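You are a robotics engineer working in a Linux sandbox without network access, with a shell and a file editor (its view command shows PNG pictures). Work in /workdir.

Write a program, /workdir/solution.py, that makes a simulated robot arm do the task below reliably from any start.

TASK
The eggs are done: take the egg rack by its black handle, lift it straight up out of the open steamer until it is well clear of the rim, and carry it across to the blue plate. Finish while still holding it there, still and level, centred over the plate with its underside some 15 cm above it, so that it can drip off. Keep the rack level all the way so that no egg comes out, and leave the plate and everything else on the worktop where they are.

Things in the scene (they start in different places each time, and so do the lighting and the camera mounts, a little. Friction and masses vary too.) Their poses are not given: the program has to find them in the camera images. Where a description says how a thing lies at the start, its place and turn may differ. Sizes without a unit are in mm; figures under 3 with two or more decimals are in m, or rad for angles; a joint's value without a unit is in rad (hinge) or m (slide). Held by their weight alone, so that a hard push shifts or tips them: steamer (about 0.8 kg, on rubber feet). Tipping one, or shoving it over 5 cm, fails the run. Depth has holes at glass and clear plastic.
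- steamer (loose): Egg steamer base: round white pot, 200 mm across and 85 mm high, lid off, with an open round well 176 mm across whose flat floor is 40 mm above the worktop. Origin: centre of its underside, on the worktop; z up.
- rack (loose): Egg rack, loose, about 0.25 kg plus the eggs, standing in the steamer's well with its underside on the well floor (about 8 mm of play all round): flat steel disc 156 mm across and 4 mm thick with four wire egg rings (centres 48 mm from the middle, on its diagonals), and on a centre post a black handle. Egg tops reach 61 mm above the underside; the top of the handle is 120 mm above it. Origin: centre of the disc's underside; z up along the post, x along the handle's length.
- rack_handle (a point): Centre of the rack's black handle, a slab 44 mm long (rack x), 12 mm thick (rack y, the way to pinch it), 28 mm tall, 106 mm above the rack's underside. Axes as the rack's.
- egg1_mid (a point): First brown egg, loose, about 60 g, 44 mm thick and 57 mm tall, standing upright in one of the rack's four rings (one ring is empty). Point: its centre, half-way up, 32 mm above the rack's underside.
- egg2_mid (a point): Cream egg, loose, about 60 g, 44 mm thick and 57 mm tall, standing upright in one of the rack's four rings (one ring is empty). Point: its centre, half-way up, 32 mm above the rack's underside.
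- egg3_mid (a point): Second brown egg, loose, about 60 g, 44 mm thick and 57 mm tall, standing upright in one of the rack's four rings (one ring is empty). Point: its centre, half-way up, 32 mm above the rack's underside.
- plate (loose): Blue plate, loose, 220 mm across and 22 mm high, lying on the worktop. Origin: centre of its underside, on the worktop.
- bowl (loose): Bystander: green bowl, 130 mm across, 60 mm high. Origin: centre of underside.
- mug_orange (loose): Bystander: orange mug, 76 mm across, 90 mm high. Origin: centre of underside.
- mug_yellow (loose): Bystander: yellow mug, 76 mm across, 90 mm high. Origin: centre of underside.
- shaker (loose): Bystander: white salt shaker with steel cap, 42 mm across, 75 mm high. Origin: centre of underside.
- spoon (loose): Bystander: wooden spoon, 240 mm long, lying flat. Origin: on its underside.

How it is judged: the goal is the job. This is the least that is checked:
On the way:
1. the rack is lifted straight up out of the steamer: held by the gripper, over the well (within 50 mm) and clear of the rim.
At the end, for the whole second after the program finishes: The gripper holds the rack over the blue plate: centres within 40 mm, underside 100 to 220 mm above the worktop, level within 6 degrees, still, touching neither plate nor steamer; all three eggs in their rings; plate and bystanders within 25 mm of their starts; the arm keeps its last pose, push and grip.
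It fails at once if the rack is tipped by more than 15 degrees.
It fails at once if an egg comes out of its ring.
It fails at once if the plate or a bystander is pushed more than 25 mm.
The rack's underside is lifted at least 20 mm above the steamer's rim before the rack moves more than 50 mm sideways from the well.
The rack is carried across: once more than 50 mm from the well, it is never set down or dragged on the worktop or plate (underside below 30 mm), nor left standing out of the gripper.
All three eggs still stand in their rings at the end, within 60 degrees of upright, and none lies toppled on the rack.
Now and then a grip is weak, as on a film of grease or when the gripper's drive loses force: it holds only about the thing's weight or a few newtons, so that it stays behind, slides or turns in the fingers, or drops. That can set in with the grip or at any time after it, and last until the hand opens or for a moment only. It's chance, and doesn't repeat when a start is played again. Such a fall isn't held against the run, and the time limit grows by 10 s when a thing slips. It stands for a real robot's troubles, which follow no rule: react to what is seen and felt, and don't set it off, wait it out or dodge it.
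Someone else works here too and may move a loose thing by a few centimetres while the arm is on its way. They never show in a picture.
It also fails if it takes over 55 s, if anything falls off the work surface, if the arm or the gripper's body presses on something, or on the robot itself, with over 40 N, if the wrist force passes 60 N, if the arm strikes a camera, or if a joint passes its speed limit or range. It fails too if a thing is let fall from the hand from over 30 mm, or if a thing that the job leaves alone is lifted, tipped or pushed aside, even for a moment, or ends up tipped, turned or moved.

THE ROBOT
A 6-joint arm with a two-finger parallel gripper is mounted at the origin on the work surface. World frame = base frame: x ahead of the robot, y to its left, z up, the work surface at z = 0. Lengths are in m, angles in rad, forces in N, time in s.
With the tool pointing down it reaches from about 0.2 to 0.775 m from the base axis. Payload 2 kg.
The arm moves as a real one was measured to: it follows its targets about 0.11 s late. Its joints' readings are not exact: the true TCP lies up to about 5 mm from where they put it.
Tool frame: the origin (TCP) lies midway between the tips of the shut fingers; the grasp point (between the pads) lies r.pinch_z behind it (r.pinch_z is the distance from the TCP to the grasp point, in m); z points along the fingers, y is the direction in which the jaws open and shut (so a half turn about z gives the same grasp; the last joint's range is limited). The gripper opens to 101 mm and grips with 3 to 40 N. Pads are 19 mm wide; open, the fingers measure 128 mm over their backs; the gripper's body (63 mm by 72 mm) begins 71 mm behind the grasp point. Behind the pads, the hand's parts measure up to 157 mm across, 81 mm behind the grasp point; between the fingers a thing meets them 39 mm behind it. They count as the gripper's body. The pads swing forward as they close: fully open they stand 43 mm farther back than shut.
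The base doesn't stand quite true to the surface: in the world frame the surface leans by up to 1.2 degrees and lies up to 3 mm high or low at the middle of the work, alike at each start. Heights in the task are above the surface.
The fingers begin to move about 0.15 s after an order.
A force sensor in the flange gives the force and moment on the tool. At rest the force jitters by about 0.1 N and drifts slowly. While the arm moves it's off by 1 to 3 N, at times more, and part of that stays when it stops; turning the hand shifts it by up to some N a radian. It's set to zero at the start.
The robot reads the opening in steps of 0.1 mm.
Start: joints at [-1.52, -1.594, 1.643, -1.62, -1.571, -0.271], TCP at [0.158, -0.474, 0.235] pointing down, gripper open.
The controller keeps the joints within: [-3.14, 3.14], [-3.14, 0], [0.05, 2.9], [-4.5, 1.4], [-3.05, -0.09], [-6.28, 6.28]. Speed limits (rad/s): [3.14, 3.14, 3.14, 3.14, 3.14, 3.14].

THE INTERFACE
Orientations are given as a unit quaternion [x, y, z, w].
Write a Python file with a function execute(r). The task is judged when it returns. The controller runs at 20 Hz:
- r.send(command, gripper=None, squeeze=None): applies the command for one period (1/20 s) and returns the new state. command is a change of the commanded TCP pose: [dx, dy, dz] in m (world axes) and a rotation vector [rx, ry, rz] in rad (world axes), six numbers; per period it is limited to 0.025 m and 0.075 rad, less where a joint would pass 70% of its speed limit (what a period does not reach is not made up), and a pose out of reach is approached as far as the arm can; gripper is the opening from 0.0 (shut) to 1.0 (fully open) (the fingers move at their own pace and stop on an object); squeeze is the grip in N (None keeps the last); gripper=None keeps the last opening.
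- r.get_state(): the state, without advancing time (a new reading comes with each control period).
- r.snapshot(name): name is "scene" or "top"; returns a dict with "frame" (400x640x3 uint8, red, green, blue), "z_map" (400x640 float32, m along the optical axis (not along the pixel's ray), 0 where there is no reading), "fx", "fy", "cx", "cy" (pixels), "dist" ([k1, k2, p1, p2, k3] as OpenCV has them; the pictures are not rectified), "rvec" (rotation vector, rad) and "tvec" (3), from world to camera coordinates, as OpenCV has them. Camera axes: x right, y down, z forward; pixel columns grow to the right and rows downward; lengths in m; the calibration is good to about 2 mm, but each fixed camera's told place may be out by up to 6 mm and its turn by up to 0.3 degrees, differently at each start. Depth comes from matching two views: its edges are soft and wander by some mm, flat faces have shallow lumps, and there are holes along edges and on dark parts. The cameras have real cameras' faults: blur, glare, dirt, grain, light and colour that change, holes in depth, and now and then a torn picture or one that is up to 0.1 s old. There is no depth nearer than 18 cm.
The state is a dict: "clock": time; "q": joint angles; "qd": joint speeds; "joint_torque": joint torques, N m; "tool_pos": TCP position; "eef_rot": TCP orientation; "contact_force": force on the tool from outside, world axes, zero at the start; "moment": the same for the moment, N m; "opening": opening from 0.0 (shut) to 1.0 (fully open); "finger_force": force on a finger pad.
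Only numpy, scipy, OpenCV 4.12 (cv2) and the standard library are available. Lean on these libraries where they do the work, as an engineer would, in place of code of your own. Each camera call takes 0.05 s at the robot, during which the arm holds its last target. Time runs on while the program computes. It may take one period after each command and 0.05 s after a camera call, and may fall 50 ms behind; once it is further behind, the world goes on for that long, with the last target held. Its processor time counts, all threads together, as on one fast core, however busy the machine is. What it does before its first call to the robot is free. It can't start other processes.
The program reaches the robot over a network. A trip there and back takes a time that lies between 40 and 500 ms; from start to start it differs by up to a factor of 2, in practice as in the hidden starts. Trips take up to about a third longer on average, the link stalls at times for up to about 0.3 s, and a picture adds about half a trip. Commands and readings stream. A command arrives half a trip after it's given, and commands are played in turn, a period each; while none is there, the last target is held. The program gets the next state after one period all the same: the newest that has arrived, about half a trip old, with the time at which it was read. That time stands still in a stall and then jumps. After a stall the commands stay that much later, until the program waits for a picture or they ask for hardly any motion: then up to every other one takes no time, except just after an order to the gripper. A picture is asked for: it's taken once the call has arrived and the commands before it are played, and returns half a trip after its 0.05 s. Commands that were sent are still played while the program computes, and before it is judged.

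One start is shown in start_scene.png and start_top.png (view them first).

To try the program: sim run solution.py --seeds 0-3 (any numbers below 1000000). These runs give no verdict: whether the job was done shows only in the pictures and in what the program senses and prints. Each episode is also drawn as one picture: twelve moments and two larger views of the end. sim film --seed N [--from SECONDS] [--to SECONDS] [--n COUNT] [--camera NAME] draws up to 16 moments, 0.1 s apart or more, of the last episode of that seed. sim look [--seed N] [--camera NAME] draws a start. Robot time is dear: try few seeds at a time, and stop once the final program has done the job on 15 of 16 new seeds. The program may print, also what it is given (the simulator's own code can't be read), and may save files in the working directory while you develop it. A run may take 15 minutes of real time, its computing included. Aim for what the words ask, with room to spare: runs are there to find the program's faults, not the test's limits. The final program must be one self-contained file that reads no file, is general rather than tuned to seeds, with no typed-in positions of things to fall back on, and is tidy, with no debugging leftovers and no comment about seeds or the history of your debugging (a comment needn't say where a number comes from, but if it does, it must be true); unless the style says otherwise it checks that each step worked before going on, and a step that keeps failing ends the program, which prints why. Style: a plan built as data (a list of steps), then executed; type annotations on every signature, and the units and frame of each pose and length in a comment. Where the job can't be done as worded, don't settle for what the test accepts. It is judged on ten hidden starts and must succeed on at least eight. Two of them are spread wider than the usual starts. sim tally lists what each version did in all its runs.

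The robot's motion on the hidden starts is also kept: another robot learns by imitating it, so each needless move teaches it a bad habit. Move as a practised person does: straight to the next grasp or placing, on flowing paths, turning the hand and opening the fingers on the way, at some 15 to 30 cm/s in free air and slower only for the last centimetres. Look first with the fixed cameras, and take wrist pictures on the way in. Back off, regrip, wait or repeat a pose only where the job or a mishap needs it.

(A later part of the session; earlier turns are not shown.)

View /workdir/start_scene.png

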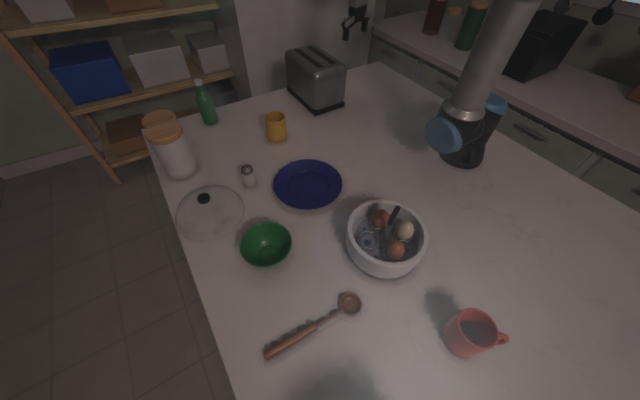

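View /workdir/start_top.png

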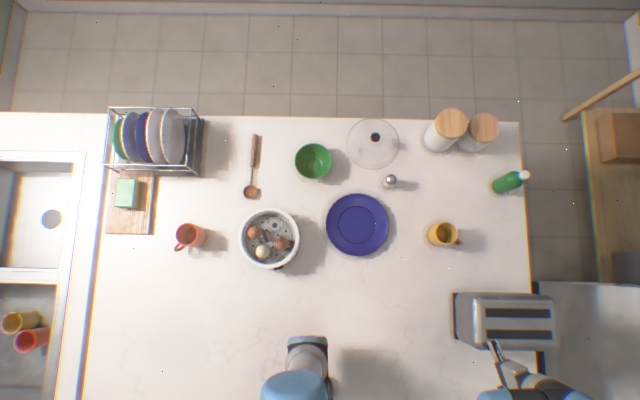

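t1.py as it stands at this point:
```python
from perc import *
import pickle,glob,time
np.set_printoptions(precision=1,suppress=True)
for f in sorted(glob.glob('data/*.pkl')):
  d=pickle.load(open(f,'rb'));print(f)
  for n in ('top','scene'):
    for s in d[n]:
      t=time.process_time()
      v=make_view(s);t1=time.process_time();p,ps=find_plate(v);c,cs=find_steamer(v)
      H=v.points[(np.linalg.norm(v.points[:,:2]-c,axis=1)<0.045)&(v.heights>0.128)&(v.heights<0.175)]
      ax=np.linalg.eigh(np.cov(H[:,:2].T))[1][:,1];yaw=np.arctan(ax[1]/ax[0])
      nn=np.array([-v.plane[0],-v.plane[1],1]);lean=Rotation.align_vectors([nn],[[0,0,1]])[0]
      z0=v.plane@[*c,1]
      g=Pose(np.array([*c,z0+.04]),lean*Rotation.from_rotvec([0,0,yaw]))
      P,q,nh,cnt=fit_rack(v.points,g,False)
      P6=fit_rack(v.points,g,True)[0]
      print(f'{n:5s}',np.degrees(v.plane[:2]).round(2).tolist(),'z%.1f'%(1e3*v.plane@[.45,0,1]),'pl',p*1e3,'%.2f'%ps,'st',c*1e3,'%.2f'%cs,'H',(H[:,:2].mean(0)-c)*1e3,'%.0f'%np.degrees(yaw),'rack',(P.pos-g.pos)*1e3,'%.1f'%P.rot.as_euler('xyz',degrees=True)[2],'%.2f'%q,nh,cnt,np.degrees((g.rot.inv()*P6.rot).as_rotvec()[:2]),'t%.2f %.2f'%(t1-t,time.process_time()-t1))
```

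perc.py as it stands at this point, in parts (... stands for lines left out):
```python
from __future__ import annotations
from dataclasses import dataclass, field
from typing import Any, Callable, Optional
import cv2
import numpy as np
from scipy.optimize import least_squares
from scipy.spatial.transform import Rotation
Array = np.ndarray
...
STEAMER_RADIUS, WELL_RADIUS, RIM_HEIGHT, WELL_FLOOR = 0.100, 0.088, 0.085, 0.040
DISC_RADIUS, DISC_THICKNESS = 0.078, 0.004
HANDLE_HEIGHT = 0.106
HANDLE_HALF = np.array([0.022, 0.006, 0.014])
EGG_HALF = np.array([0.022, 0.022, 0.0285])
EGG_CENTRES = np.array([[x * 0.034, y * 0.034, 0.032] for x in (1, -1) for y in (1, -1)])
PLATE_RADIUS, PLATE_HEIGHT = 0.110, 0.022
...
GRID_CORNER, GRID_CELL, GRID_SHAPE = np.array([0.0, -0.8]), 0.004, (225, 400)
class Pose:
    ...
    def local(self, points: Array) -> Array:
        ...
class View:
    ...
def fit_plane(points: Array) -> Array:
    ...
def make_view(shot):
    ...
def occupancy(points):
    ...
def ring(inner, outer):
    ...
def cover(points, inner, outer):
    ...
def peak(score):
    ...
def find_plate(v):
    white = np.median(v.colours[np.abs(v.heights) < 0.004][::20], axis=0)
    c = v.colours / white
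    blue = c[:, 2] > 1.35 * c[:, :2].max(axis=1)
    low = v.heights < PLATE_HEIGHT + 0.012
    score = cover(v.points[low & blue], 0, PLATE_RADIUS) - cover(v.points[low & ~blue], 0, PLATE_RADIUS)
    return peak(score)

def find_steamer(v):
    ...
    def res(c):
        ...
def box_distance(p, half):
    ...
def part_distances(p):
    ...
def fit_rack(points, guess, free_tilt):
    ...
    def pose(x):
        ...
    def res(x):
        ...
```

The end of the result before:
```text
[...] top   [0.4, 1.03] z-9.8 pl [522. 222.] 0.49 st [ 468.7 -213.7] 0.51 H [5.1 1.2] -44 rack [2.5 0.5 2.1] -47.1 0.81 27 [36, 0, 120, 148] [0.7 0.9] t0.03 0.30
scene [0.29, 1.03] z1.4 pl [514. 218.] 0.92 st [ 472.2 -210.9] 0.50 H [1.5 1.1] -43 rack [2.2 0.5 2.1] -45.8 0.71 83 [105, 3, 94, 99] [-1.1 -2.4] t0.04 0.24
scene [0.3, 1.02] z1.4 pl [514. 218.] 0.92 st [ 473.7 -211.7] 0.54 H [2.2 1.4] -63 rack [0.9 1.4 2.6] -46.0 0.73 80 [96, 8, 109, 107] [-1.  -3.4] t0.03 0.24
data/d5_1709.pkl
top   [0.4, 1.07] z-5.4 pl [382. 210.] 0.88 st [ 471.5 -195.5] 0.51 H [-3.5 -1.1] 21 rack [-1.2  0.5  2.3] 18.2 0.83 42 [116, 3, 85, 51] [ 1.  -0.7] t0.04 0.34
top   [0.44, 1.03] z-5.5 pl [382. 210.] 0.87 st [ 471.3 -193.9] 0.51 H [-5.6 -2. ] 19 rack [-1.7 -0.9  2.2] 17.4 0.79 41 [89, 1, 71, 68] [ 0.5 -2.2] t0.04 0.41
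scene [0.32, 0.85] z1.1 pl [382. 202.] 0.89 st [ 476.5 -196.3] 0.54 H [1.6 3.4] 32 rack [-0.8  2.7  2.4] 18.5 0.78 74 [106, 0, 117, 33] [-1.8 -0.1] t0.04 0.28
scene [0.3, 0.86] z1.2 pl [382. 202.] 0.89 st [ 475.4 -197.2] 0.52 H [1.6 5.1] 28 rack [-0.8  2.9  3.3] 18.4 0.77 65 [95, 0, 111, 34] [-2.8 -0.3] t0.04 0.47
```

```bash
cd /workdir; sed -i 's/blue = c\[:, 2\] > 1.35 \* c\[:, :2\].max(axis=1)/blue = (c[:, 2] > 1.25 * c[:, 1]) \& (c[:, 2] > 1.15 * c[:, 0])/' perc.py
OMP_NUM_THREADS=1 python3 t1.py | cut -c1-60
cat > rec.py <<'E'


import pickle as _pk, os as _os, time as _t
class _Rec:
    def __init__(s,r): s.r=r; s.pinch_z=r.pinch_z; s.log=[]; s.shots=[]
    def get_state(s): return s.r.get_state()
    def send(s,c,gripper=None,squeeze=None):
        st=s.r.send(c,gripper=gripper,squeeze=squeeze); s.log.append((np.array(c),gripper,squeeze,st)); return st
    def snapshot(s,n):
        x=s.r.snapshot(n); s.shots.append((n,x,s.r.get_state(),len(s.log))); return x
_inner=execute
def execute(r):
    R=_Rec(r)
    try: _inner(R)
    finally:
        _os.makedirs('logs',exist_ok=True)
        f='logs/%d_%d.pkl'%(_t.time(),_os.getpid()); _pk.dump((R.log,R.shots),open(f,'wb')); print('log',f)
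E
cat > exp_body.py <<'E'

def execute(r):
    st=r.get_state(); cur=[st['tool_pos'].copy(),Rotation.from_quat(st['eef_rot'])]
    def go(ctrl,rot,T,g=None):
        from scipy.interpolate import BPoly
        b=BPoly(np.array([cur[0],*ctrl])[:,None,:],[0,1]); r0=cur[1]; rv=(rot*r0.inv()).as_rotvec(); n=int(T*20)
        for i in range(1,n+1):
            u=i/n; s=u**3*(10-15*u+6*u*u); p=b(s); q=Rotation.from_rotvec(rv*s)*r0
            r.send([*(p-cur[0]),*(q*cur[1].inv()).as_rotvec()],gripper=g); cur[:]=[p,q]
    def rack(v):
        c,cs=find_steamer(v)
        H=v.points[(np.linalg.norm(v.points[:,:2]-c,axis=1)<0.035)&(v.heights>0.128)&(v.heights<0.165)]
        ax=np.linalg.eigh(np.cov(H[:,:2].T))[1][:,1];yaw=np.arctan(ax[1]/ax[0])
        P=fit_rack(v.points,Pose(np.array([*c,v.plane@[*c,1]+.04]),Rotation.from_rotvec([0,0,yaw])),False)[0]
        return np.array([*P.pos[:2],v.plane@[*c,1]+.04,P.rot.as_euler('xyz')[2]])
    V=[make_view(r.snapshot(n)) for n in('top','scene')]
    K=[rack(v) for v in V]; k=np.mean(K,0); print(K)
    pl=np.mean([find_plate(v)[0] for v in V],0); plane=np.mean([v.plane for v in V],0)
    up=np.array([-plane[0],-plane[1],1]);up/=np.linalg.norm(up);lean=Rotation.align_vectors([up],[[0,0,1]])[0]
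    rot=lean*Rotation.from_euler('xz',[np.pi,k[3]])
    G=k[:3]+up*(0.104-r.pinch_z)
    go([G+up*.12,G+up*.055],rot,3.2,0.6)
    for i in range(3): r.send(np.zeros(6))
    k2=rack(make_view(r.snapshot('scene'))); r.snapshot('top'); print('moved',k2-K[1])
    if np.linalg.norm((k2-K[1])[:2])>.008: G[:2]+=(k2-K[1])[:2]
    go([G],rot,.8)
    for i in range(25): r.send(np.zeros(6),gripper=0,squeeze=40)
    r.snapshot('scene')
    go([G+up*.125],rot,1.3)
    go([np.array([*pl,plane@[*pl,1]+.165+.104-r.pinch_z])],rot,2.5)
    for i in range(15): r.send(np.zeros(6))
    r.snapshot('scene');r.snapshot('top')
E
cat perc.py exp_body.py rec.py > exp.py; sim run exp.py --seeds 0-3; ls pics
```

```text
data/d0_873.pkl
top   [0.43, 1.03] z-1.0 pl [ 458. -162.] 0.97 st [522.4 168
top   [0.45, 1.02] z-1.2 pl [ 458. -162.] 0.98 st [523.7 167
scene [0.17, 1.17] z1.7 pl [ 442. -170.] 0.71 st [512.4 163.
scene [0.2, 1.16] z1.6 pl [ 442. -170.] 0.70 st [511.9 164.3
data/d1_876.pkl
top   [0.49, 0.81] z0.6 pl [478.  86.] 0.90 st [ 451.1 -201.
top   [0.47, 0.77] z0.6 pl [478.  86.] 0.90 st [ 450.3 -203.
scene [0.53, 0.88] z0.3 pl [474.  86.] 0.88 st [ 453.7 -193.
scene [0.51, 0.87] z0.4 pl [474.  86.] 0.88 st [ 453.4 -194.
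data/d2_875.pkl
top   [0.64, 0.98] z1.2 pl [ 542. -102.] 0.96 st [476.5 169.
top   [0.68, 0.99] z1.0 pl [ 542. -102.] 0.96 st [475.9 169.
scene [0.48, 1.26] z-7.4 pl [ 530. -106.] 0.80 st [468.6 172
scene [0.49, 1.25] z-7.4 pl [ 530. -106.] 0.79 st [468.4 171
data/d3_877.pkl
top   [0.37, 1.32] z-0.4 pl [598. 262.] 0.81 st [ 475.1 -187
top   [0.37, 1.34] z-0.6 pl [598. 262.] 0.80 st [ 474.4 -189
scene [0.5, 1.13] z-8.2 pl [598. 250.] 0.97 st [ 477.4 -201.
scene [0.51, 1.15] z-8.2 pl [598. 250.] 0.96 st [ 477.5 -200
data/d4_1706.pkl
top   [0.38, 1.01] z-9.6 pl [518. 222.] 0.89 st [ 469.7 -213
top   [0.4, 1.03] z-9.8 pl [518. 222.] 0.88 st [ 468.7 -213.
scene [0.29, 1.03] z1.4 pl [514. 214.] 0.94 st [ 472.2 -210.
scene [0.3, 1.02] z1.4 pl [514. 218.] 0.94 st [ 473.7 -211.7
data/d5_1709.pkl
top   [0.4, 1.07] z-5.4 pl [382. 210.] 0.93 st [ 471.5 -195.
top   [0.44, 1.03] z-5.5 pl [382. 206.] 0.92 st [ 471.3 -193
scene [0.32, 0.85] z1.1 pl [382. 202.] 0.91 st [ 476.5 -196.
scene [0.3, 0.86] z1.2 pl [382. 202.] 0.91 st [ 475.4 -197.2
seed 0: ran (12.26 s, 0.16 s of it while the program computed)
  peaks (forces smoothed over 0.04 s; joint_speed as a share of its limit): {'wrist_N': 13.22, 'joint_speed': 0.44}
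  printed:
    [array([0.52480813, 0.16705072, 0.04244798, 0.31590004]), array([0.51413171, 0.16461322, 0.04516765, 0.29063273])]
    moved [ 4.33944466e-04 -3.32283323e-04  1.39879292e-06  1.81762148e-02]
    log logs/1799215899_2226.pkl
seed 1: ran (12.65 s, 0.13 s of it while the program computed)
  peaks (forces smoothed over 0.04 s; joint_speed as a share of its limit): {'wrist_N': 4.62, 'joint_speed': 0.22}
  printed:
    [array([ 0.47314185, -0.19109515,  0.0354141 ,  0.07575343]), array([ 0.47579445, -0.20038227,  0.02803077,  0.0583955 ])]
    moved [-0.00063048  0.00051536  0.00010198  0.00256068]
    log logs/1799215905_2234.pkl
seed 2: ran (12.43 s, 0.19 s of it while the program computed)
  peaks (forces smoothed over 0.04 s; joint_speed as a share of its limit): {'wrist_N': 6.43, 'joint_speed': 0.46}
  printed:
    [array([ 0.47804532,  0.17039669,  0.04417633, -0.63750614]), array([ 0.46859071,  0.17163779,  0.03660537, -0.56557239])]
    moved [ 1.05482139e-03  1.71580035e-04 -8.94990963e-05  7.45069415e-03]
    log logs/1799215902_2231.pkl
seed 3: ran (12.65 s, 0.17 s of it while the program computed)
  peaks (forces smoothed over 0.04 s; joint_speed as a share of its limit): {'wrist_N': 5.77, 'joint_speed': 0.2}
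  printed:
    [array([ 0.44977816, -0.20225021,  0.03763769, -0.04953306]), array([ 0.45070339, -0.19526421,  0.03744617, -0.05725244])]
    moved [1.89109147e-03 7.31348795e-04 7.33687021e-05 1.72738512e-02]
    log logs/1799215902_2233.pkl
seed 0 drawn, picture: /workdir/pics/film_10_0.png
seed 1 drawn, picture: /workdir/pics/film_10_1.png
seed 2 drawn, picture: /workdir/pics/film_10_2.png
seed 3 drawn, picture: /workdir/pics/film_10_3.png
4 run
film_10_0.png
film_10_1.png
film_10_2.png
film_10_3.png
```

View /workdir/pics/film_10_0.png

```bash
cd /workdir; cat > show.py <<'E'
import pickle,sys,numpy as np
np.set_printoptions(precision=1,suppress=True,linewidth=200)
log,shots=pickle.load(open(sys.argv[1],'rb'))
a=int(sys.argv[2]);st=int(sys.argv[3]); b=int(sys.argv[4]) if len(sys.argv)>4 else len(log)
print([(n,s['clock'],i) for n,_,s,i in shots])
cmd=log[0][3]['tool_pos']+np.cumsum([l[0][:3] for l in log],0)
for i in range(a,min(b,len(log)),st):
    c,g,q,s=log[i]
    print(i,'%.2f'%s['clock'],g,cmd[i]*1e3,s['tool_pos']*1e3,'F',s['contact_force'],'M',s['moment']*1e3,'op %.1f ff %.1f'%(s['opening']*101,s['finger_force']))
E
python3 show.py logs/*2226.pkl 60 2;python3 show.py logs/*2234.pkl 76 3
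cat > v3.py <<'E'
from perc import *
import pickle,glob
rows=[]
for f in sorted(glob.glob('logs/*.pkl')):
    log,shots=pickle.load(open(f,'rb'));a=[];b=[]
    for n,s,st,i in shots[2:]:
        R=cv2.Rodrigues(s['rvec'])[0];p=R@(st['tool_pos']-[0,0,.02])+s['tvec'];u=int(p[0]/p[2]*s['fx']+s['cx']);v=int(p[1]/p[2]*s['fy']+s['cy']);h=60
        make_view(s);P=((RAYS[s['fx']]*s['z_map'].reshape(-1,1)-s['tvec'])@R).reshape(400,640,3)
        z=cv2.applyColorMap(np.clip((P[...,2]-st['tool_pos'][2]+.15)/.25*255,0,255).astype(np.uint8),cv2.COLORMAP_TURBO);z[s['z_map']==0]=0
        a.append(cv2.resize(cv2.getRectSubPix(np.ascontiguousarray(s['frame'][:,:,::-1]),(2*h,2*h),(u,v)),(240,240)))
        b.append(cv2.resize(cv2.getRectSubPix(z,(2*h,2*h),(u,v)),(240,240),interpolation=0))
    rows.append(np.hstack([a[0],b[0],a[1],a[2],b[2],a[3],b[3],a[4]]))
cv2.imwrite('crop.png',np.vstack(rows))
E
python3 v3.py
```

View /workdir/crop.png

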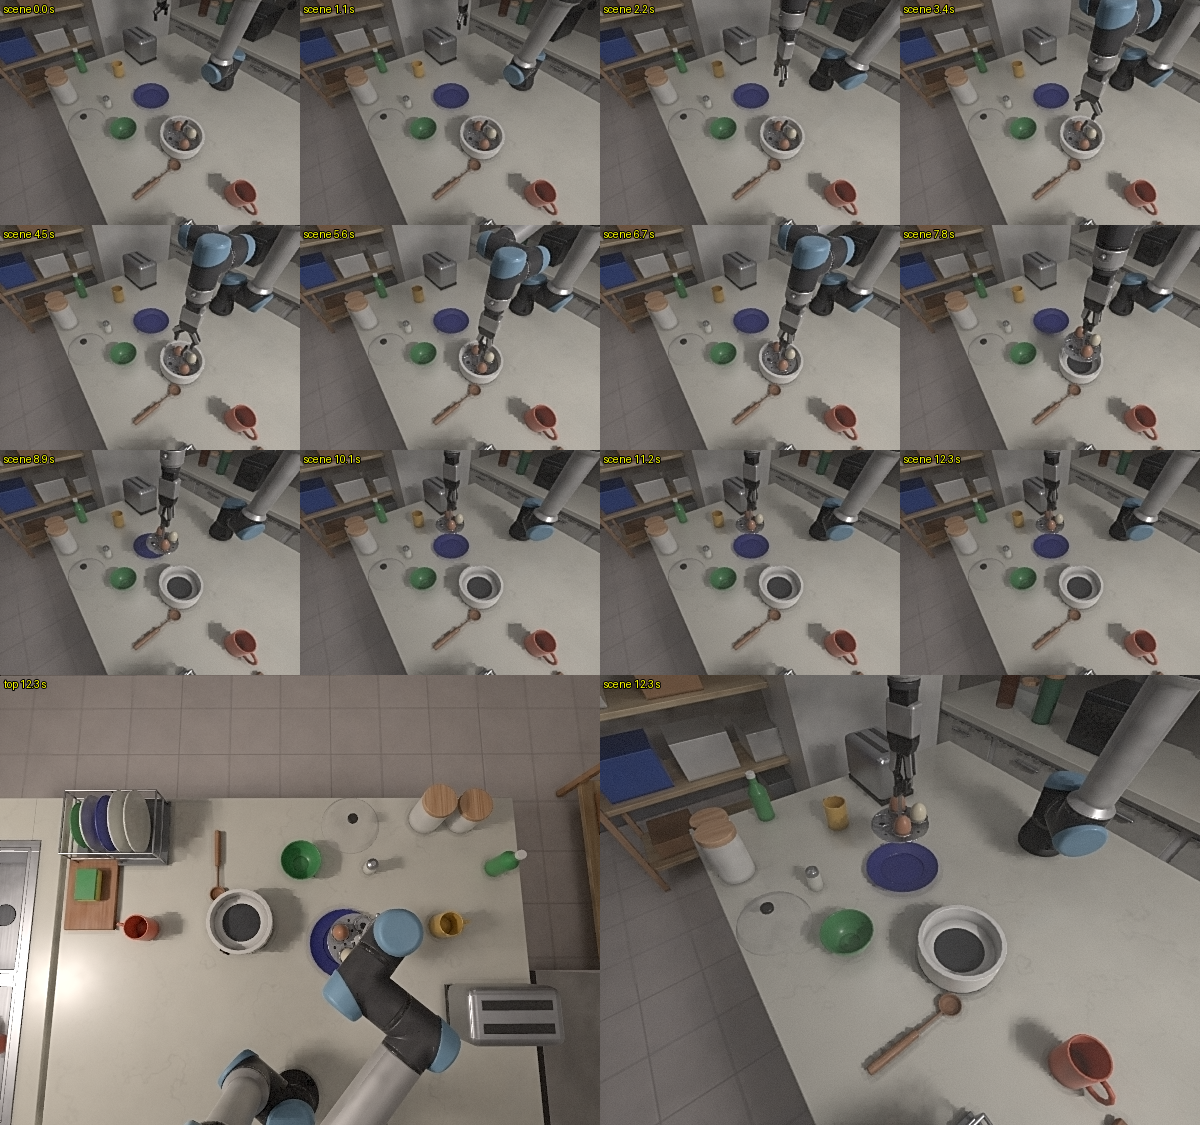

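```text
[('top', 0.1, 0), ('scene', 0.2167, 0), ('scene', 3.85, 67), ('top', 3.9667, 67), ('scene', 6.1417, 108), ('scene', 10.8167, 199), ('top', 10.9333, 199)]
60 3.42 0.6 [518.8 163.1 187.9] [511.3 149.8 188.9] F [-11.4  -7.1  -0.1] M [-293.   415.3  103.9] op 60.6 ff 0.0
62 3.52 0.6 [518.8 163.1 187.8] [511.3 149.9 188.3] F [-11.3  -6.2  -0.1] M [-259.5  419.7  122. ] op 60.6 ff 0.0
64 3.62 None [518.8 163.1 187.8] [511.3 149.9 188. ] F [-11.5  -6.7  -0.5] M [-275.6  411.3  116.3] op 60.6 ff 0.0
66 3.73 None [518.8 163.1 187.8] [511.3 149.9 188. ] F [-11.7  -6.7  -0.4] M [-290.1  406.6  114.9] op 60.6 ff 0.0
68 4.07 None [518.8 163.1 186.9] [511.3 149.9 187.9] F [-11.5  -6.5  -0. ] M [-283.6  411.8  116. ] op 60.6 ff 0.0
70 4.17 None [518.8 163.2 182.1] [511.4 149.9 187.5] F [-11.5  -6.7  -0.1] M [-271.5  410.8  121.3] op 60.6 ff 0.0
72 4.27 None [518.8 163.3 172.7] [511.4 150.  184.6] F [-10.3  -7.5   0.4] M [-291.7  381.   108.4] op 60.6 ff 0.0
74 4.37 None [518.9 163.6 160.3] [511.6 150.1 177.5] F [-11.9  -6.9  -0.5] M [-295.3  410.1  119.5] op 60.6 ff 0.0
76 4.47 None [519.  163.8 147.9] [511.6 150.3 166.6] F [-10.6  -6.2  -0.1] M [-281.3  383.7  102.9] op 60.6 ff 0.0
78 4.57 None [519.  164.  138.5] [511.6 150.6 154.3] F [-10.1  -6.6  -0.9] M [-286.8  389.   100.8] op 60.6 ff 0.0
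80 4.67 None [519.  164.1 133.7] [511.5 150.8 143.4] F [-11.   -7.3  -1.5] M [-258.1  387.7  108.8] op 60.6 ff 0.0
82 4.77 None [519.  164.1 132.8] [511.4 150.9 136.3] F [-11.4  -7.7  -0.8] M [-293.4  394.7  106.5] op 60.6 ff 0.0
84 4.87 0 [519.  164.1 132.8] [511.5 150.9 133.5] F [-11.   -7.3  -0.4] M [-288.   408.8  117.2] op 60.6 ff 0.0
86 4.97 0 [519.  164.1 132.8] [511.6 151.  133. ] F [-11.   -6.7  -0.4] M [-272.   406.7  112.6] op 60.6 ff 0.0
88 5.07 0 [519.  164.1 132.8] [511.6 151.  133. ] F [-11.1  -6.9  -0.8] M [-273.8  385.6  103.6] op 49.2 ff 0.0
90 5.17 0 [519.  164.1 132.8] [511.6 151.  132.9] F [-12.6  -2.5   1.7] M [1042.4  717.2  154.2] op 36.6 ff 1.0
92 5.27 0 [519.  164.1 132.8] [511.6 151.3 133. ] F [-15.    0.9   8.4] M [2460.1 1717.1  256. ] op 23.9 ff 4.2
94 5.37 0 [519.  164.1 132.8] [511.7 151.8 133.4] F [-14.1  -6.7  18.6] M [ -22.3 1335.1  367.1] op 11.5 ff 16.8
96 5.47 0 [519.  164.1 132.8] [511.9 151.8 133.7] F [-13.2  -1.    9.6] M [1540.  1099.5  391.9] op 10.8 ff 35.2
98 5.57 0 [519.  164.1 132.8] [511.9 151.8 133.7] F [-13.2  -1.3   9.5] M [1524.3 1084.1  379.7] op 10.8 ff 35.2
100 5.67 0 [519.  164.1 132.8] [511.9 151.8 133.7] F [-13.2  -1.2   9.7] M [1530.4 1096.3  384.2] op 10.8 ff 35.2
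102 5.77 0 [519.  164.1 132.8] [511.9 151.8 133.7] F [-13.1  -1.2   9.3] M [1534.2 1100.9  390.5] op 10.8 ff 35.2
104 5.87 0 [519.  164.1 132.8] [511.9 151.8 133.7] F [-13.1  -1.1   9.6] M [1534.1 1082.6  395.6] op 10.8 ff 35.2
106 5.97 0 [519.  164.1 132.8] [511.9 151.8 133.7] F [-13.2  -1.4   9.6] M [1527.3 1084.6  393.6] op 10.8 ff 35.2
108 6.19 None [519.  164.1 132.9] [511.9 151.8 133.7] F [-13.2  -1.2   9.1] M [1522.7 1095.3  382.5] op 10.8 ff 35.2
110 6.29 None [519.  164.1 134.4] [511.9 151.8 133.7] F [-12.5  -1.3   7.9] M [1548.6  888.   383.8] op 10.8 ff 35.1
112 6.39 None [519.  164.  139.3] [511.6 151.6 134.1] F [-10.7  -4.3  -2.5] M [682.7 429.9 218.3] op 10.7 ff 34.4
114 6.49 None [519.  163.8 148.4] [511.1 151.  136.6] F [-11.9  -5.9  -5.3] M [ 59.6 616.6 116.8] op 10.7 ff 34.6
116 6.59 None [518.9 163.6 161.4] [511.1 150.9 143.6] F [-11.5  -6.3  -5.6] M [-53.8 555.2 124. ] op 10.7 ff 34.6
118 6.69 None [518.8 163.3 177.5] [511.1 150.6 154.6] F [-9.  -6.1 -4.9] M [-168.2  472.2  110.9] op 10.7 ff 34.6
120 6.79 None [518.7 162.9 195.3] [511.2 150.3 169.2] F [-11.3  -7.2  -5.1] M [-310.9  416.9  112. ] op 10.7 ff 34.6
122 6.89 None [518.6 162.6 213. ] [511.2 149.9 186.1] F [-10.9  -7.2  -2.5] M [-300.3  413.2  108.1] op 10.7 ff 34.6
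124 6.99 None [518.6 162.3 229.1] [511.2 149.6 203.8] F [-10.4  -7.   -4.3] M [-326.3  412.   106.3] op 10.7 ff 34.6
126 7.09 None [518.5 162.  242.2] [511.2 149.3 220.7] F [-11.7  -5.8  -3.3] M [-295.5  421.4  113.1] op 10.7 ff 34.6
128 7.19 None [518.5 161.8 251.2] [511.1 149.  235.3] F [-10.7  -5.9  -3.5] M [-303.7  397.7  106.6] op 10.7 ff 34.6
130 7.29 None [518.4 161.7 256.2] [511.  148.8 246.4] F [-11.7  -7.5  -4.4] M [-340.2  421.   113.1] op 10.7 ff 34.6
132 7.39 None [518.4 161.7 257.7] [511.  148.6 253.4] F [-10.8  -6.5  -3. ] M [-319.6  383.8  108.5] op 10.7 ff 34.6
134 7.49 None [518.4 161.7 257.8] [510.9 148.6 256.6] F [-10.3  -6.5  -3.8] M [-319.5  387.5  104.8] op 10.7 ff 34.6
136 7.59 None [518.3 161.1 257.8] [510.9 148.5 257.5] F [-10.   -6.2  -4.5] M [-298.4  373.6  101.6] op 10.7 ff 34.6
138 7.69 None [517.8 158.9 257.7] [510.8 148.2 257.5] F [-9.8 -5.6 -4.5] M [-256.2  363.1  106.8] op 10.7 ff 34.6
140 7.79 None [516.9 154.5 257.6] [510.4 146.8 257.5] F [-10.   -5.2  -4.6] M [-208.8  365.9  105.1] op 10.7 ff 34.6
142 7.89 None [515.4 147.4 257.5] [509.7 143.5 257.5] F [-10.   -5.5  -3.8] M [-206.9  379.1  106.8] op 10.7 ff 34.6
144 7.99 None [513.3 137.3 257.3] [508.5 137.7 257.3] F [-11.6  -6.7  -4.2] M [-210.6  384.2  117.1] op 10.7 ff 34.6
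146 8.09 None [510.6 124.2 257. ] [506.8 129.2 257.2] F [-10.7  -5.   -3.5] M [-163.5  366.1   95.5] op 10.7 ff 34.6
148 8.19 None [507.3 108.3 256.7] [504.4 117.6 256.9] F [-10.7  -5.4  -3.7] M [-211.7  374.1  113.2] op 10.7 ff 34.6
150 8.29 None [503.4  89.7 256.3] [501.4 103.1 256.6] F [-10.   -6.4  -4.1] M [-204.8  392.6  112.2] op 10.7 ff 34.6
152 8.39 None [499.   68.8 255.9] [497.8  85.8 256.3] F [-11.   -6.1  -3.2] M [-198.9  389.7  111.1] op 10.7 ff 34.6
154 8.49 None [494.3  46.2 255.4] [493.7  66.1 255.9] F [-11.1  -5.4  -3.2] M [-208.5  391.9  118.6] op 10.7 ff 34.6
156 8.59 None [489.3  22.3 254.9] [489.2  44.4 255.5] F [-10.7  -6.3  -5.3] M [-253.5  387.8  105.6] op 10.7 ff 34.6
158 8.69 None [484.2  -2.1 254.4] [484.4  21.2 255. ] F [-11.   -6.8  -4.1] M [-252.3  388.4  111.8] op 10.7 ff 34.6
160 8.79 None [479.1 -26.6 253.9] [479.4  -2.9 254.5] F [-9.7 -6.1 -4.3] M [-274.   411.8  119.7] op 10.7 ff 34.6
162 8.89 None [474.1 -50.5 253.4] [474.3 -27.4 254. ] F [-11.5  -7.5  -4.2] M [-308.5  403.8  104.5] op 10.7 ff 34.6
164 8.99 None [469.4 -73.1 253. ] [469.3 -51.5 253.6] F [-11.1  -7.6  -2.4] M [-319.3  376.9  117.6] op 10.7 ff 34.6
166 9.09 None [465.  -94.  252.5] [464.4 -74.7 253. ] F [-11.7  -7.4  -3.4] M [-332.   393.3   97.5] op 10.7 ff 34.6
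168 9.19 None [ 461.2 -112.6  252.1] [459.9 -96.4 252.6] F [-10.4  -8.9  -4.1] M [-402.9  413.7  105.9] op 10.7 ff 34.6
170 9.29 None [ 457.8 -128.5  251.8] [ 455.7 -116.1  252.2] F [-9.5 -7.3 -5.3] M [-393.6  387.    93. ] op 10.7 ff 34.6
172 9.39 None [ 455.1 -141.6  251.6] [ 452.1 -133.4  251.8] F [-12.3  -7.   -3.6] M [-383.9  424.3  106.6] op 10.7 ff 34.6
174 9.49 None [ 453.  -151.7  251.3] [ 449.  -147.9  251.5] F [-11.5  -6.6  -4. ] M [-393.8  393.7  104.5] op 10.7 ff 34.6
176 9.59 None [ 451.5 -158.8  251.2] [ 446.5 -159.5  251.3] F [-9.8 -7.2 -3.2] M [-383.2  415.7  100. ] op 10.7 ff 34.6
178 9.69 None [ 450.6 -163.2  251.1] [ 444.7 -168.1  251.1] F [-10.2  -7.5  -4.4] M [-422.5  400.6  105.3] op 10.7 ff 34.6
180 9.79 None [ 450.1 -165.4  251.1] [ 443.5 -173.9  251. ] F [-11.3  -6.7  -4. ] M [-386.5  416.8  101.7] op 10.7 ff 34.6
182 9.89 None [ 450.  -166.   251.1] [ 442.8 -177.2  250.9] F [-11.6  -7.3  -3.5] M [-364.8  407.5  112.6] op 10.7 ff 34.6
184 9.99 None [ 450.  -166.   251.1] [ 442.5 -178.6  250.9] F [-11.3  -7.1  -3.6] M [-351.7  420.4  114.3] op 10.7 ff 34.6
186 10.09 None [ 450.  -166.   251.1] [ 442.4 -179.   250.9] F [-11.2  -6.7  -3.5] M [-304.1  411.3  112.3] op 10.7 ff 34.6
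188 10.19 None [ 450.  -166.   251.1] [ 442.4 -179.   250.9] F [-10.7  -6.4  -3.4] M [-282.5  388.   102.2] op 10.7 ff 34.6
190 10.29 None [ 450.  -166.   251.1] [ 442.4 -179.   250.9] F [-11.   -6.9  -3.6] M [-295.6  401.1  112.9] op 10.7 ff 34.6
192 10.39 None [ 450.  -166.   251.1] [ 442.4 -179.   250.9] F [-10.9  -6.6  -3.9] M [-292.6  399.6  107.9] op 10.7 ff 34.6
194 10.49 None [ 450.  -166.   251.1] [ 442.4 -179.   250.9] F [-11.1  -6.8  -3.7] M [-288.5  400.   101.7] op 10.7 ff 34.6
196 10.59 None [ 450.  -166.   251.1] [ 442.4 -179.   250.9] F [-10.8  -6.5  -3.5] M [-290.1  402.7  114.5] op 10.7 ff 34.6
198 10.69 None [ 450.  -166.   251.1] [ 442.4 -179.   250.9] F [-11.   -6.5  -3.4] M [-284.8  404.6  116.1] op 10.7 ff 34.6
[('top', 0.1333, 0), ('scene', 0.3167, 0), ('scene', 3.9833, 67), ('top', 4.1667, 67), ('scene', 6.4, 108), ('scene', 11.1333, 199), ('top', 11.3083, 199)]
76 4.67 None [ 473.7 -197.9  135.8] [ 473.7 -198.5  159.2] F [ 2.8  7.4 -0.1] M [ -5.   11.3 142.6] op 60.6 ff 0.0
79 4.82 None [ 473.8 -197.7  123.4] [ 473.7 -198.1  141. ] F [ 2.4  7.4 -0. ] M [ -7.2  -0.  131.7] op 60.6 ff 0.0
82 4.97 None [ 473.8 -197.6  120.7] [ 473.7 -197.7  126.5] F [ 2.2  6.1 -0.3] M [ -3.3  11.9 116.8] op 60.6 ff 0.0
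85 5.12 0 [ 473.8 -197.6  120.7] [ 473.7 -197.6  121.2] F [2.4 8.  0.9] M [ -0.8  -7.  129.7] op 60.6 ff 0.0
88 5.27 0 [ 473.8 -197.6  120.7] [ 473.8 -197.6  120.7] F [2.4 8.5 1. ] M [ -4.9 -25.5 152.3] op 54.5 ff 0.0
91 5.42 0 [ 473.8 -197.6  120.7] [ 473.8 -197.6  120.7] F [2.6 8.3 1. ] M [-11.3  -9.1 145.7] op 35.5 ff 0.0
94 5.57 0 [ 473.8 -197.6  120.7] [ 473.8 -197.6  120.7] F [2.4 8.4 1.4] M [ -9.9 -12.7 151. ] op 16.4 ff 0.0
97 5.72 0 [ 473.8 -197.6  120.7] [ 473.9 -197.8  121. ] F [1.9 7.8 3.7] M [-68.9  -5.3 129.1] op 11.1 ff 35.3
100 5.87 0 [ 473.8 -197.6  120.7] [ 474.  -197.8  121. ] F [2.2 7.7 3.8] M [-93.4 -18.7 127.1] op 11.1 ff 35.3
103 6.02 0 [ 473.8 -197.6  120.7] [ 474.  -197.8  120.9] F [2.  7.7 3.5] M [-90.1 -34.2 119.3] op 11.1 ff 35.3
106 6.17 0 [ 473.8 -197.6  120.7] [ 474.  -197.8  120.9] F [1.7 7.4 3.6] M [-100.5  -21.3  114.5] op 11.1 ff 35.3
109 6.50 None [ 473.8 -197.6  121.2] [ 474.  -197.8  120.9] F [1.8 7.6 3.7] M [-90.  -30.4 128.6] op 11.1 ff 35.3
112 6.65 None [ 473.7 -197.8  127.2] [ 473.7 -197.6  121.1] F [ 2.   8.1 -3.1] M [-40.7  16.9 144.4] op 11.1 ff 34.5
115 6.80 None [ 473.6 -198.1  142.4] [ 473.5 -197.5  125.3] F [ 2.4  8.2 -5.7] M [-18.5 -10.8 127. ] op 11.1 ff 34.5
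118 6.95 None [ 473.5 -198.6  165.4] [ 473.4 -197.8  138.3] F [ 0.9  8.3 -4. ] M [-24.  -11.8 135.7] op 11.1 ff 34.5
121 7.10 None [ 473.3 -199.1  192.2] [ 473.3 -198.3  159.7] F [ 1.2  8.  -4. ] M [-24.7 -15.7 124.4] op 11.1 ff 34.5
124 7.25 None [ 473.1 -199.7  217. ] [ 473.3 -199.   185.4] F [ 1.5  7.3 -4.7] M [-42.5 -18.9 134.7] op 11.1 ff 34.5
127 7.40 None [ 472.9 -200.1  235.1] [ 473.1 -199.5  209.8] F [ 2.2  7.2 -4. ] M [-19.2  -3.4 142.5] op 11.1 ff 34.5
130 7.55 None [ 472.9 -200.3  244.1] [ 473. -200.  230.] F [ 1.7  6.7 -3.8] M [-39.8   1.  125.8] op 11.1 ff 34.5
133 7.70 None [ 472.9 -200.3  245.7] [ 472.9 -200.2  241.5] F [ 2.5  7.2 -3.3] M [-26.6 -16.6 136.8] op 11.1 ff 34.5
136 7.85 None [ 473.1 -199.4  245.7] [ 472.8 -200.2  245. ] F [ 2.1  7.9 -3.7] M [-18.7 -11.2 128.4] op 11.1 ff 34.5
139 8.00 None [ 474.7 -193.8  245.8] [ 472.9 -199.6  245.3] F [ 2.6  7.1 -3.5] M [-92.7  -6.5 122.5] op 11.1 ff 34.5
142 8.15 None [ 478.3 -180.4  246.1] [ 474.  -195.5  245.4] F [ 2.5  7.  -3.4] M [-135.9    3.8  137.8] op 11.1 ff 34.5
145 8.30 None [ 484.5 -157.9  246.7] [ 477.1 -184.4  245.7] F [ 1.4  7.  -3. ] M [-185.3   31.1  122. ] op 11.1 ff 34.5
148 8.45 None [ 493.3 -126.2  247.4] [ 482.6 -164.5  246.1] F [ 2.9  6.9 -4.5] M [-169.8   31.   120.9] op 11.1 ff 34.5
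151 8.60 None [504.3 -86.3 248.3] [ 490.7 -135.4  246.8] F [ 1.   8.6 -4.8] M [-169.   19.  144.] op 11.1 ff 34.5
154 8.75 None [517.  -40.1 249.4] [501.2 -97.9 247.7] F [ 2.4  7.  -3.9] M [-133.9   16.8  140.3] op 11.1 ff 34.5
157 8.90 None [530.7   9.8 250.5] [513.5 -53.5 248.7] F [ 0.9  5.5 -5.7] M [-96.    8.9 111.4] op 11.1 ff 34.5
160 9.05 None [544.8  60.8 251.7] [527.   -4.6 249.9] F [ 3.9  7.1 -4.2] M [-48.3 -21.7 136.4] op 11.1 ff 34.5
163 9.20 None [558.3 109.8 252.8] [541.   46.1 251.1] F [ 3.3  7.8 -2.6] M [-19.9 -11.4 121.9] op 11.1 ff 34.5
166 9.35 None [570.5 154.1 253.9] [554.7  95.8 252.3] F [ 1.4  6.7 -3.7] M [ 33.4 -20.2 129.5] op 11.1 ff 34.5
169 9.50 None [580.8 191.5 254.7] [567.2 141.5 253.3] F [ 1.8  7.6 -4.3] M [ 73.3 -43.  124.1] op 11.1 ff 34.5
172 9.65 None [588.7 220.2 255.4] [577.9 181.  254.1] F [ 3.1  7.  -3.5] M [ 90.7 -56.  133.7] op 11.1 ff 34.5
175 9.80 None [594.  239.6 255.9] [586.4 212.2 254.8] F [ 2.1  7.  -1.9] M [114.9 -49.2 122.2] op 11.1 ff 34.5
178 9.95 None [596.9 250.1 256.1] [592.5 234.3 255.2] F [ 2.5  7.5 -4.8] M [102.6 -39.7 118. ] op 11.1 ff 34.5
181 10.10 None [597.9 253.7 256.2] [596.  247.3 255.6] F [ 3.   7.7 -3.8] M [ 80.2 -47.  127.6] op 11.1 ff 34.5
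184 10.25 None [598.  254.  256.2] [597.5 252.8 255.6] F [ 2.4  7.3 -4.2] M [ 20.1 -20.2 121. ] op 11.1 ff 34.5
187 10.40 None [598.  254.  256.2] [597.8 253.9 255.7] F [ 2.4  7.2 -3.9] M [-32.2 -19.1 126.4] op 11.1 ff 34.5
190 10.55 None [598.  254.  256.2] [597.8 254.  255.7] F [ 2.6  7.2 -3.7] M [-45.7  -5.2 125.9] op 11.1 ff 34.5
193 10.70 None [598.  254.  256.2] [597.8 254.  255.7] F [ 2.5  7.2 -3.6] M [-32.8 -20.2 132.1] op 11.1 ff 34.5
196 10.85 None [598.  254.  256.2] [597.8 254.  255.7] F [ 2.4  7.2 -3.8] M [-42.8  -3.  122.9] op 11.1 ff 34.5
```

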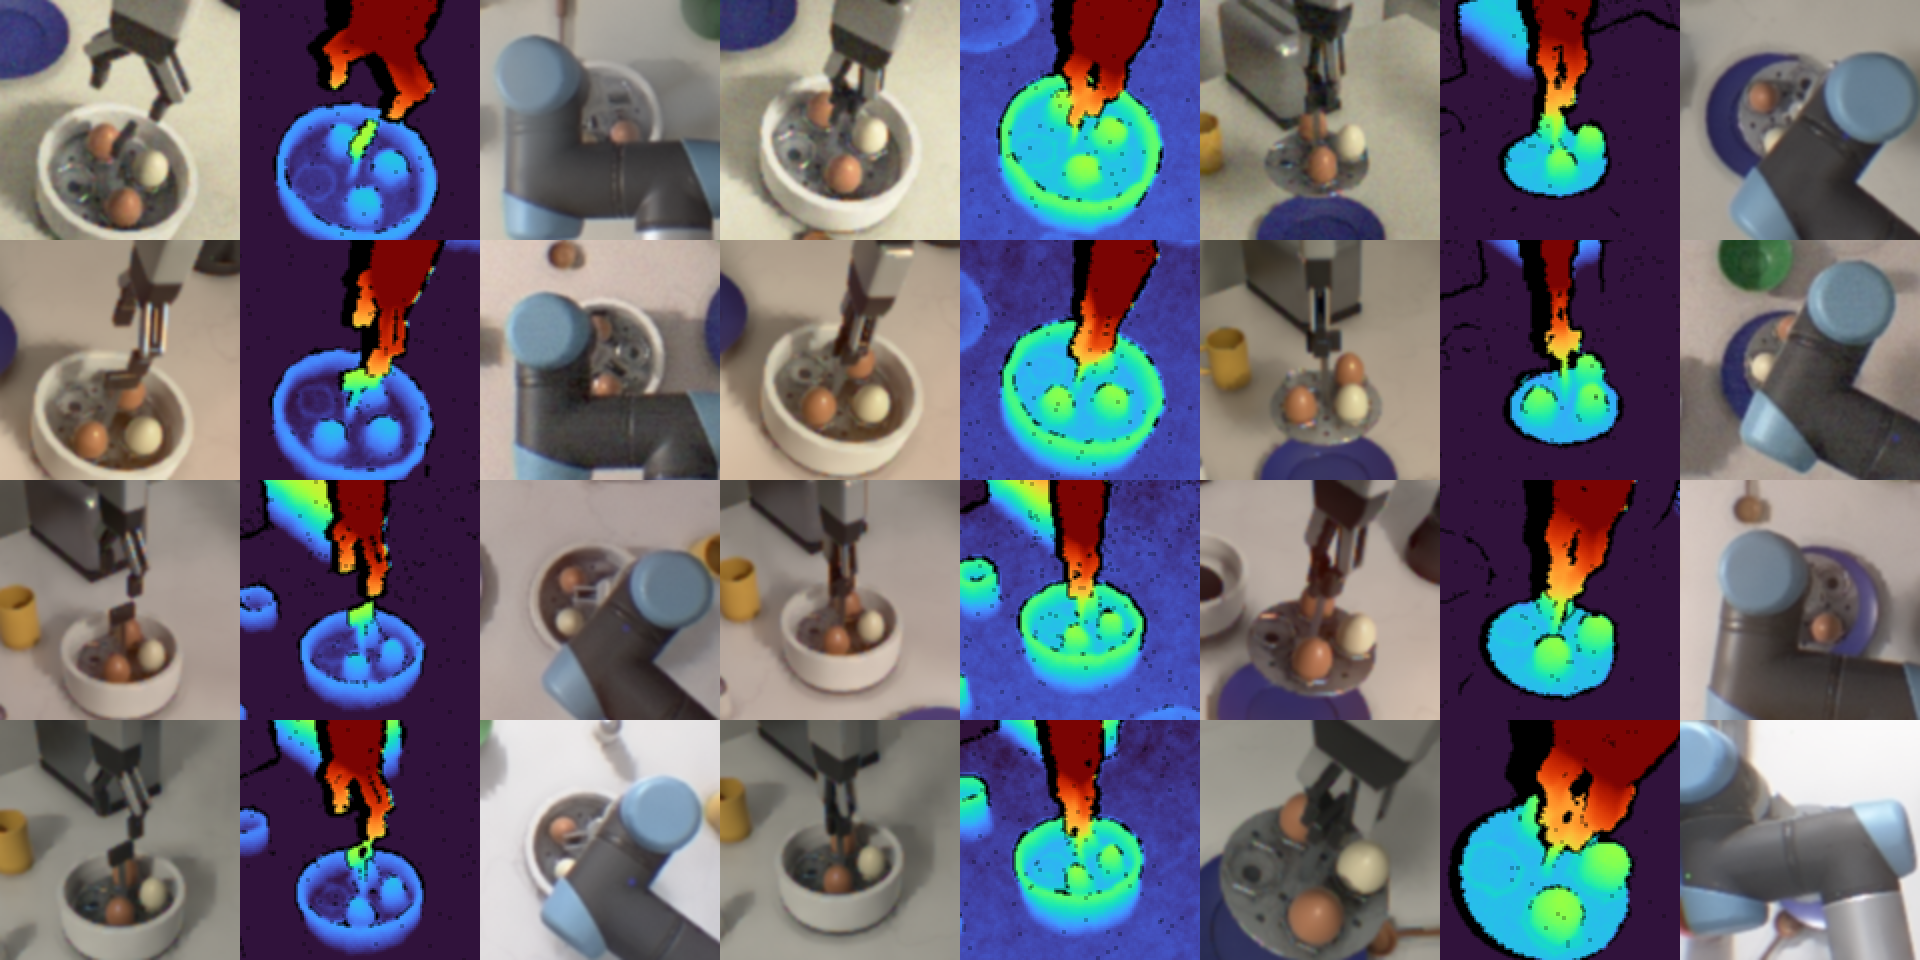

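```bash
cd /workdir; cat > v4.py <<'E'
from perc import *
import pickle,glob
np.set_printoptions(precision=1,suppress=True)
rows=[]
for f in sorted(glob.glob('logs/*.pkl')):
    log,shots=pickle.load(open(f,'rb'));a=[]
    n,s,st,i=shots[2]; v=make_view(s);T=Pose(st['tool_pos'],Rotation.from_quat(st['eef_rot']))
    p=T.local(v.points);p=p[(np.abs(p[:,:2])<.09).all(1)&(p[:,2]>-.22)&(p[:,2]<.06)]
    def plot(x,y,c):
        im=np.zeros((450,300,3),np.uint8)
        for k in range(-30,30): 
            cv2.line(im,(150+k*15,0),(150+k*15,450),(90,)*3 if k==0 else (35,)*3);cv2.line(im,(0,345+k*15),(300,345+k*15),(90,)*3 if k==0 else (35,)*3)
        col=cv2.applyColorMap(np.clip(c*255,0,255).astype(np.uint8),cv2.COLORMAP_TURBO)[:,0]
        for X,Y,C in zip(x,y,col): cv2.circle(im,(int(150+X*1500),int(345+Y*1500)),1,C.tolist(),-1)
        return im
    a=[plot(p[:,1],p[:,2],p[:,0]/.1+.5),plot(p[:,0],p[:,2],p[:,1]/.16+.5)]
    for lo,hi in((-.035,0),(-.14,-.1),(-.18,-.14)):
        q=p[(p[:,2]>lo)&(p[:,2]<hi)];a.append(plot(q[:,1],q[:,0]-.08,(q[:,2]-lo)/(hi-lo)))
    rows.append(np.hstack(a))
    for k in (4,5):
        n,s,st,i=shots[k]; v=make_view(s);T=Pose(st['tool_pos'],Rotation.from_quat(st['eef_rot']))
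        g=Pose(T.pos+T.rot.apply([0,0,.089]),T.rot*Rotation.from_euler('x',np.pi))
        pts=v.points[g.local(v.points)[:,2]<.075]
        P,q,nh,cnt=fit_rack(pts,g,True); print(f,k,g.local(P.pos)*1e3,np.degrees((g.rot.inv()*P.rot).as_rotvec()),q,cnt)
cv2.imwrite('crop.png',np.vstack(rows))
E
python3 v4.py
```

View /workdir/crop.png

```text
logs/1799215899_2226.pkl 4 [ 5.6 -2.1  1.5] [ 0.3 -0.7  0.5] 0.8340117593848937 [218, 0, 198, 123]
logs/1799215899_2226.pkl 5 [ 5.  -2.5 -0.1] [-1.1  0.4  0.1] 0.8439971243709562 [143, 0, 147, 55]
logs/1799215902_2231.pkl 4 [-5.6 -1.   3.6] [0.  0.1 1.4] 0.8309591642924976 [125, 0, 148, 45]
logs/1799215902_2231.pkl 5 [-3.8 -1.6  0.5] [ 0.6 -1.4  1.1] 0.8215174129353234 [115, 0, 109, 115]
logs/1799215902_2233.pkl 4 [-0.1 -0.3  3.2] [-6.3 -0.7 -0.5] 0.744114636642784 [121, 0, 103, 30]
logs/1799215902_2233.pkl 5 [ 1.6  1.4 -1.1] [-0.9  0.4  0.1] 0.8669864805931095 [268, 0, 231, 47]
logs/1799215905_2234.pkl 4 [-2.7 -4.5  1.7] [-5.   2.7  0.6] 0.7275362318840579 [115, 0, 86, 33]
logs/1799215905_2234.pkl 5 [ 0.7 -0.8 -1.6] [-0.5 -0.5  0.1] 0.8700527704485488 [536, 0, 455, 114]
```

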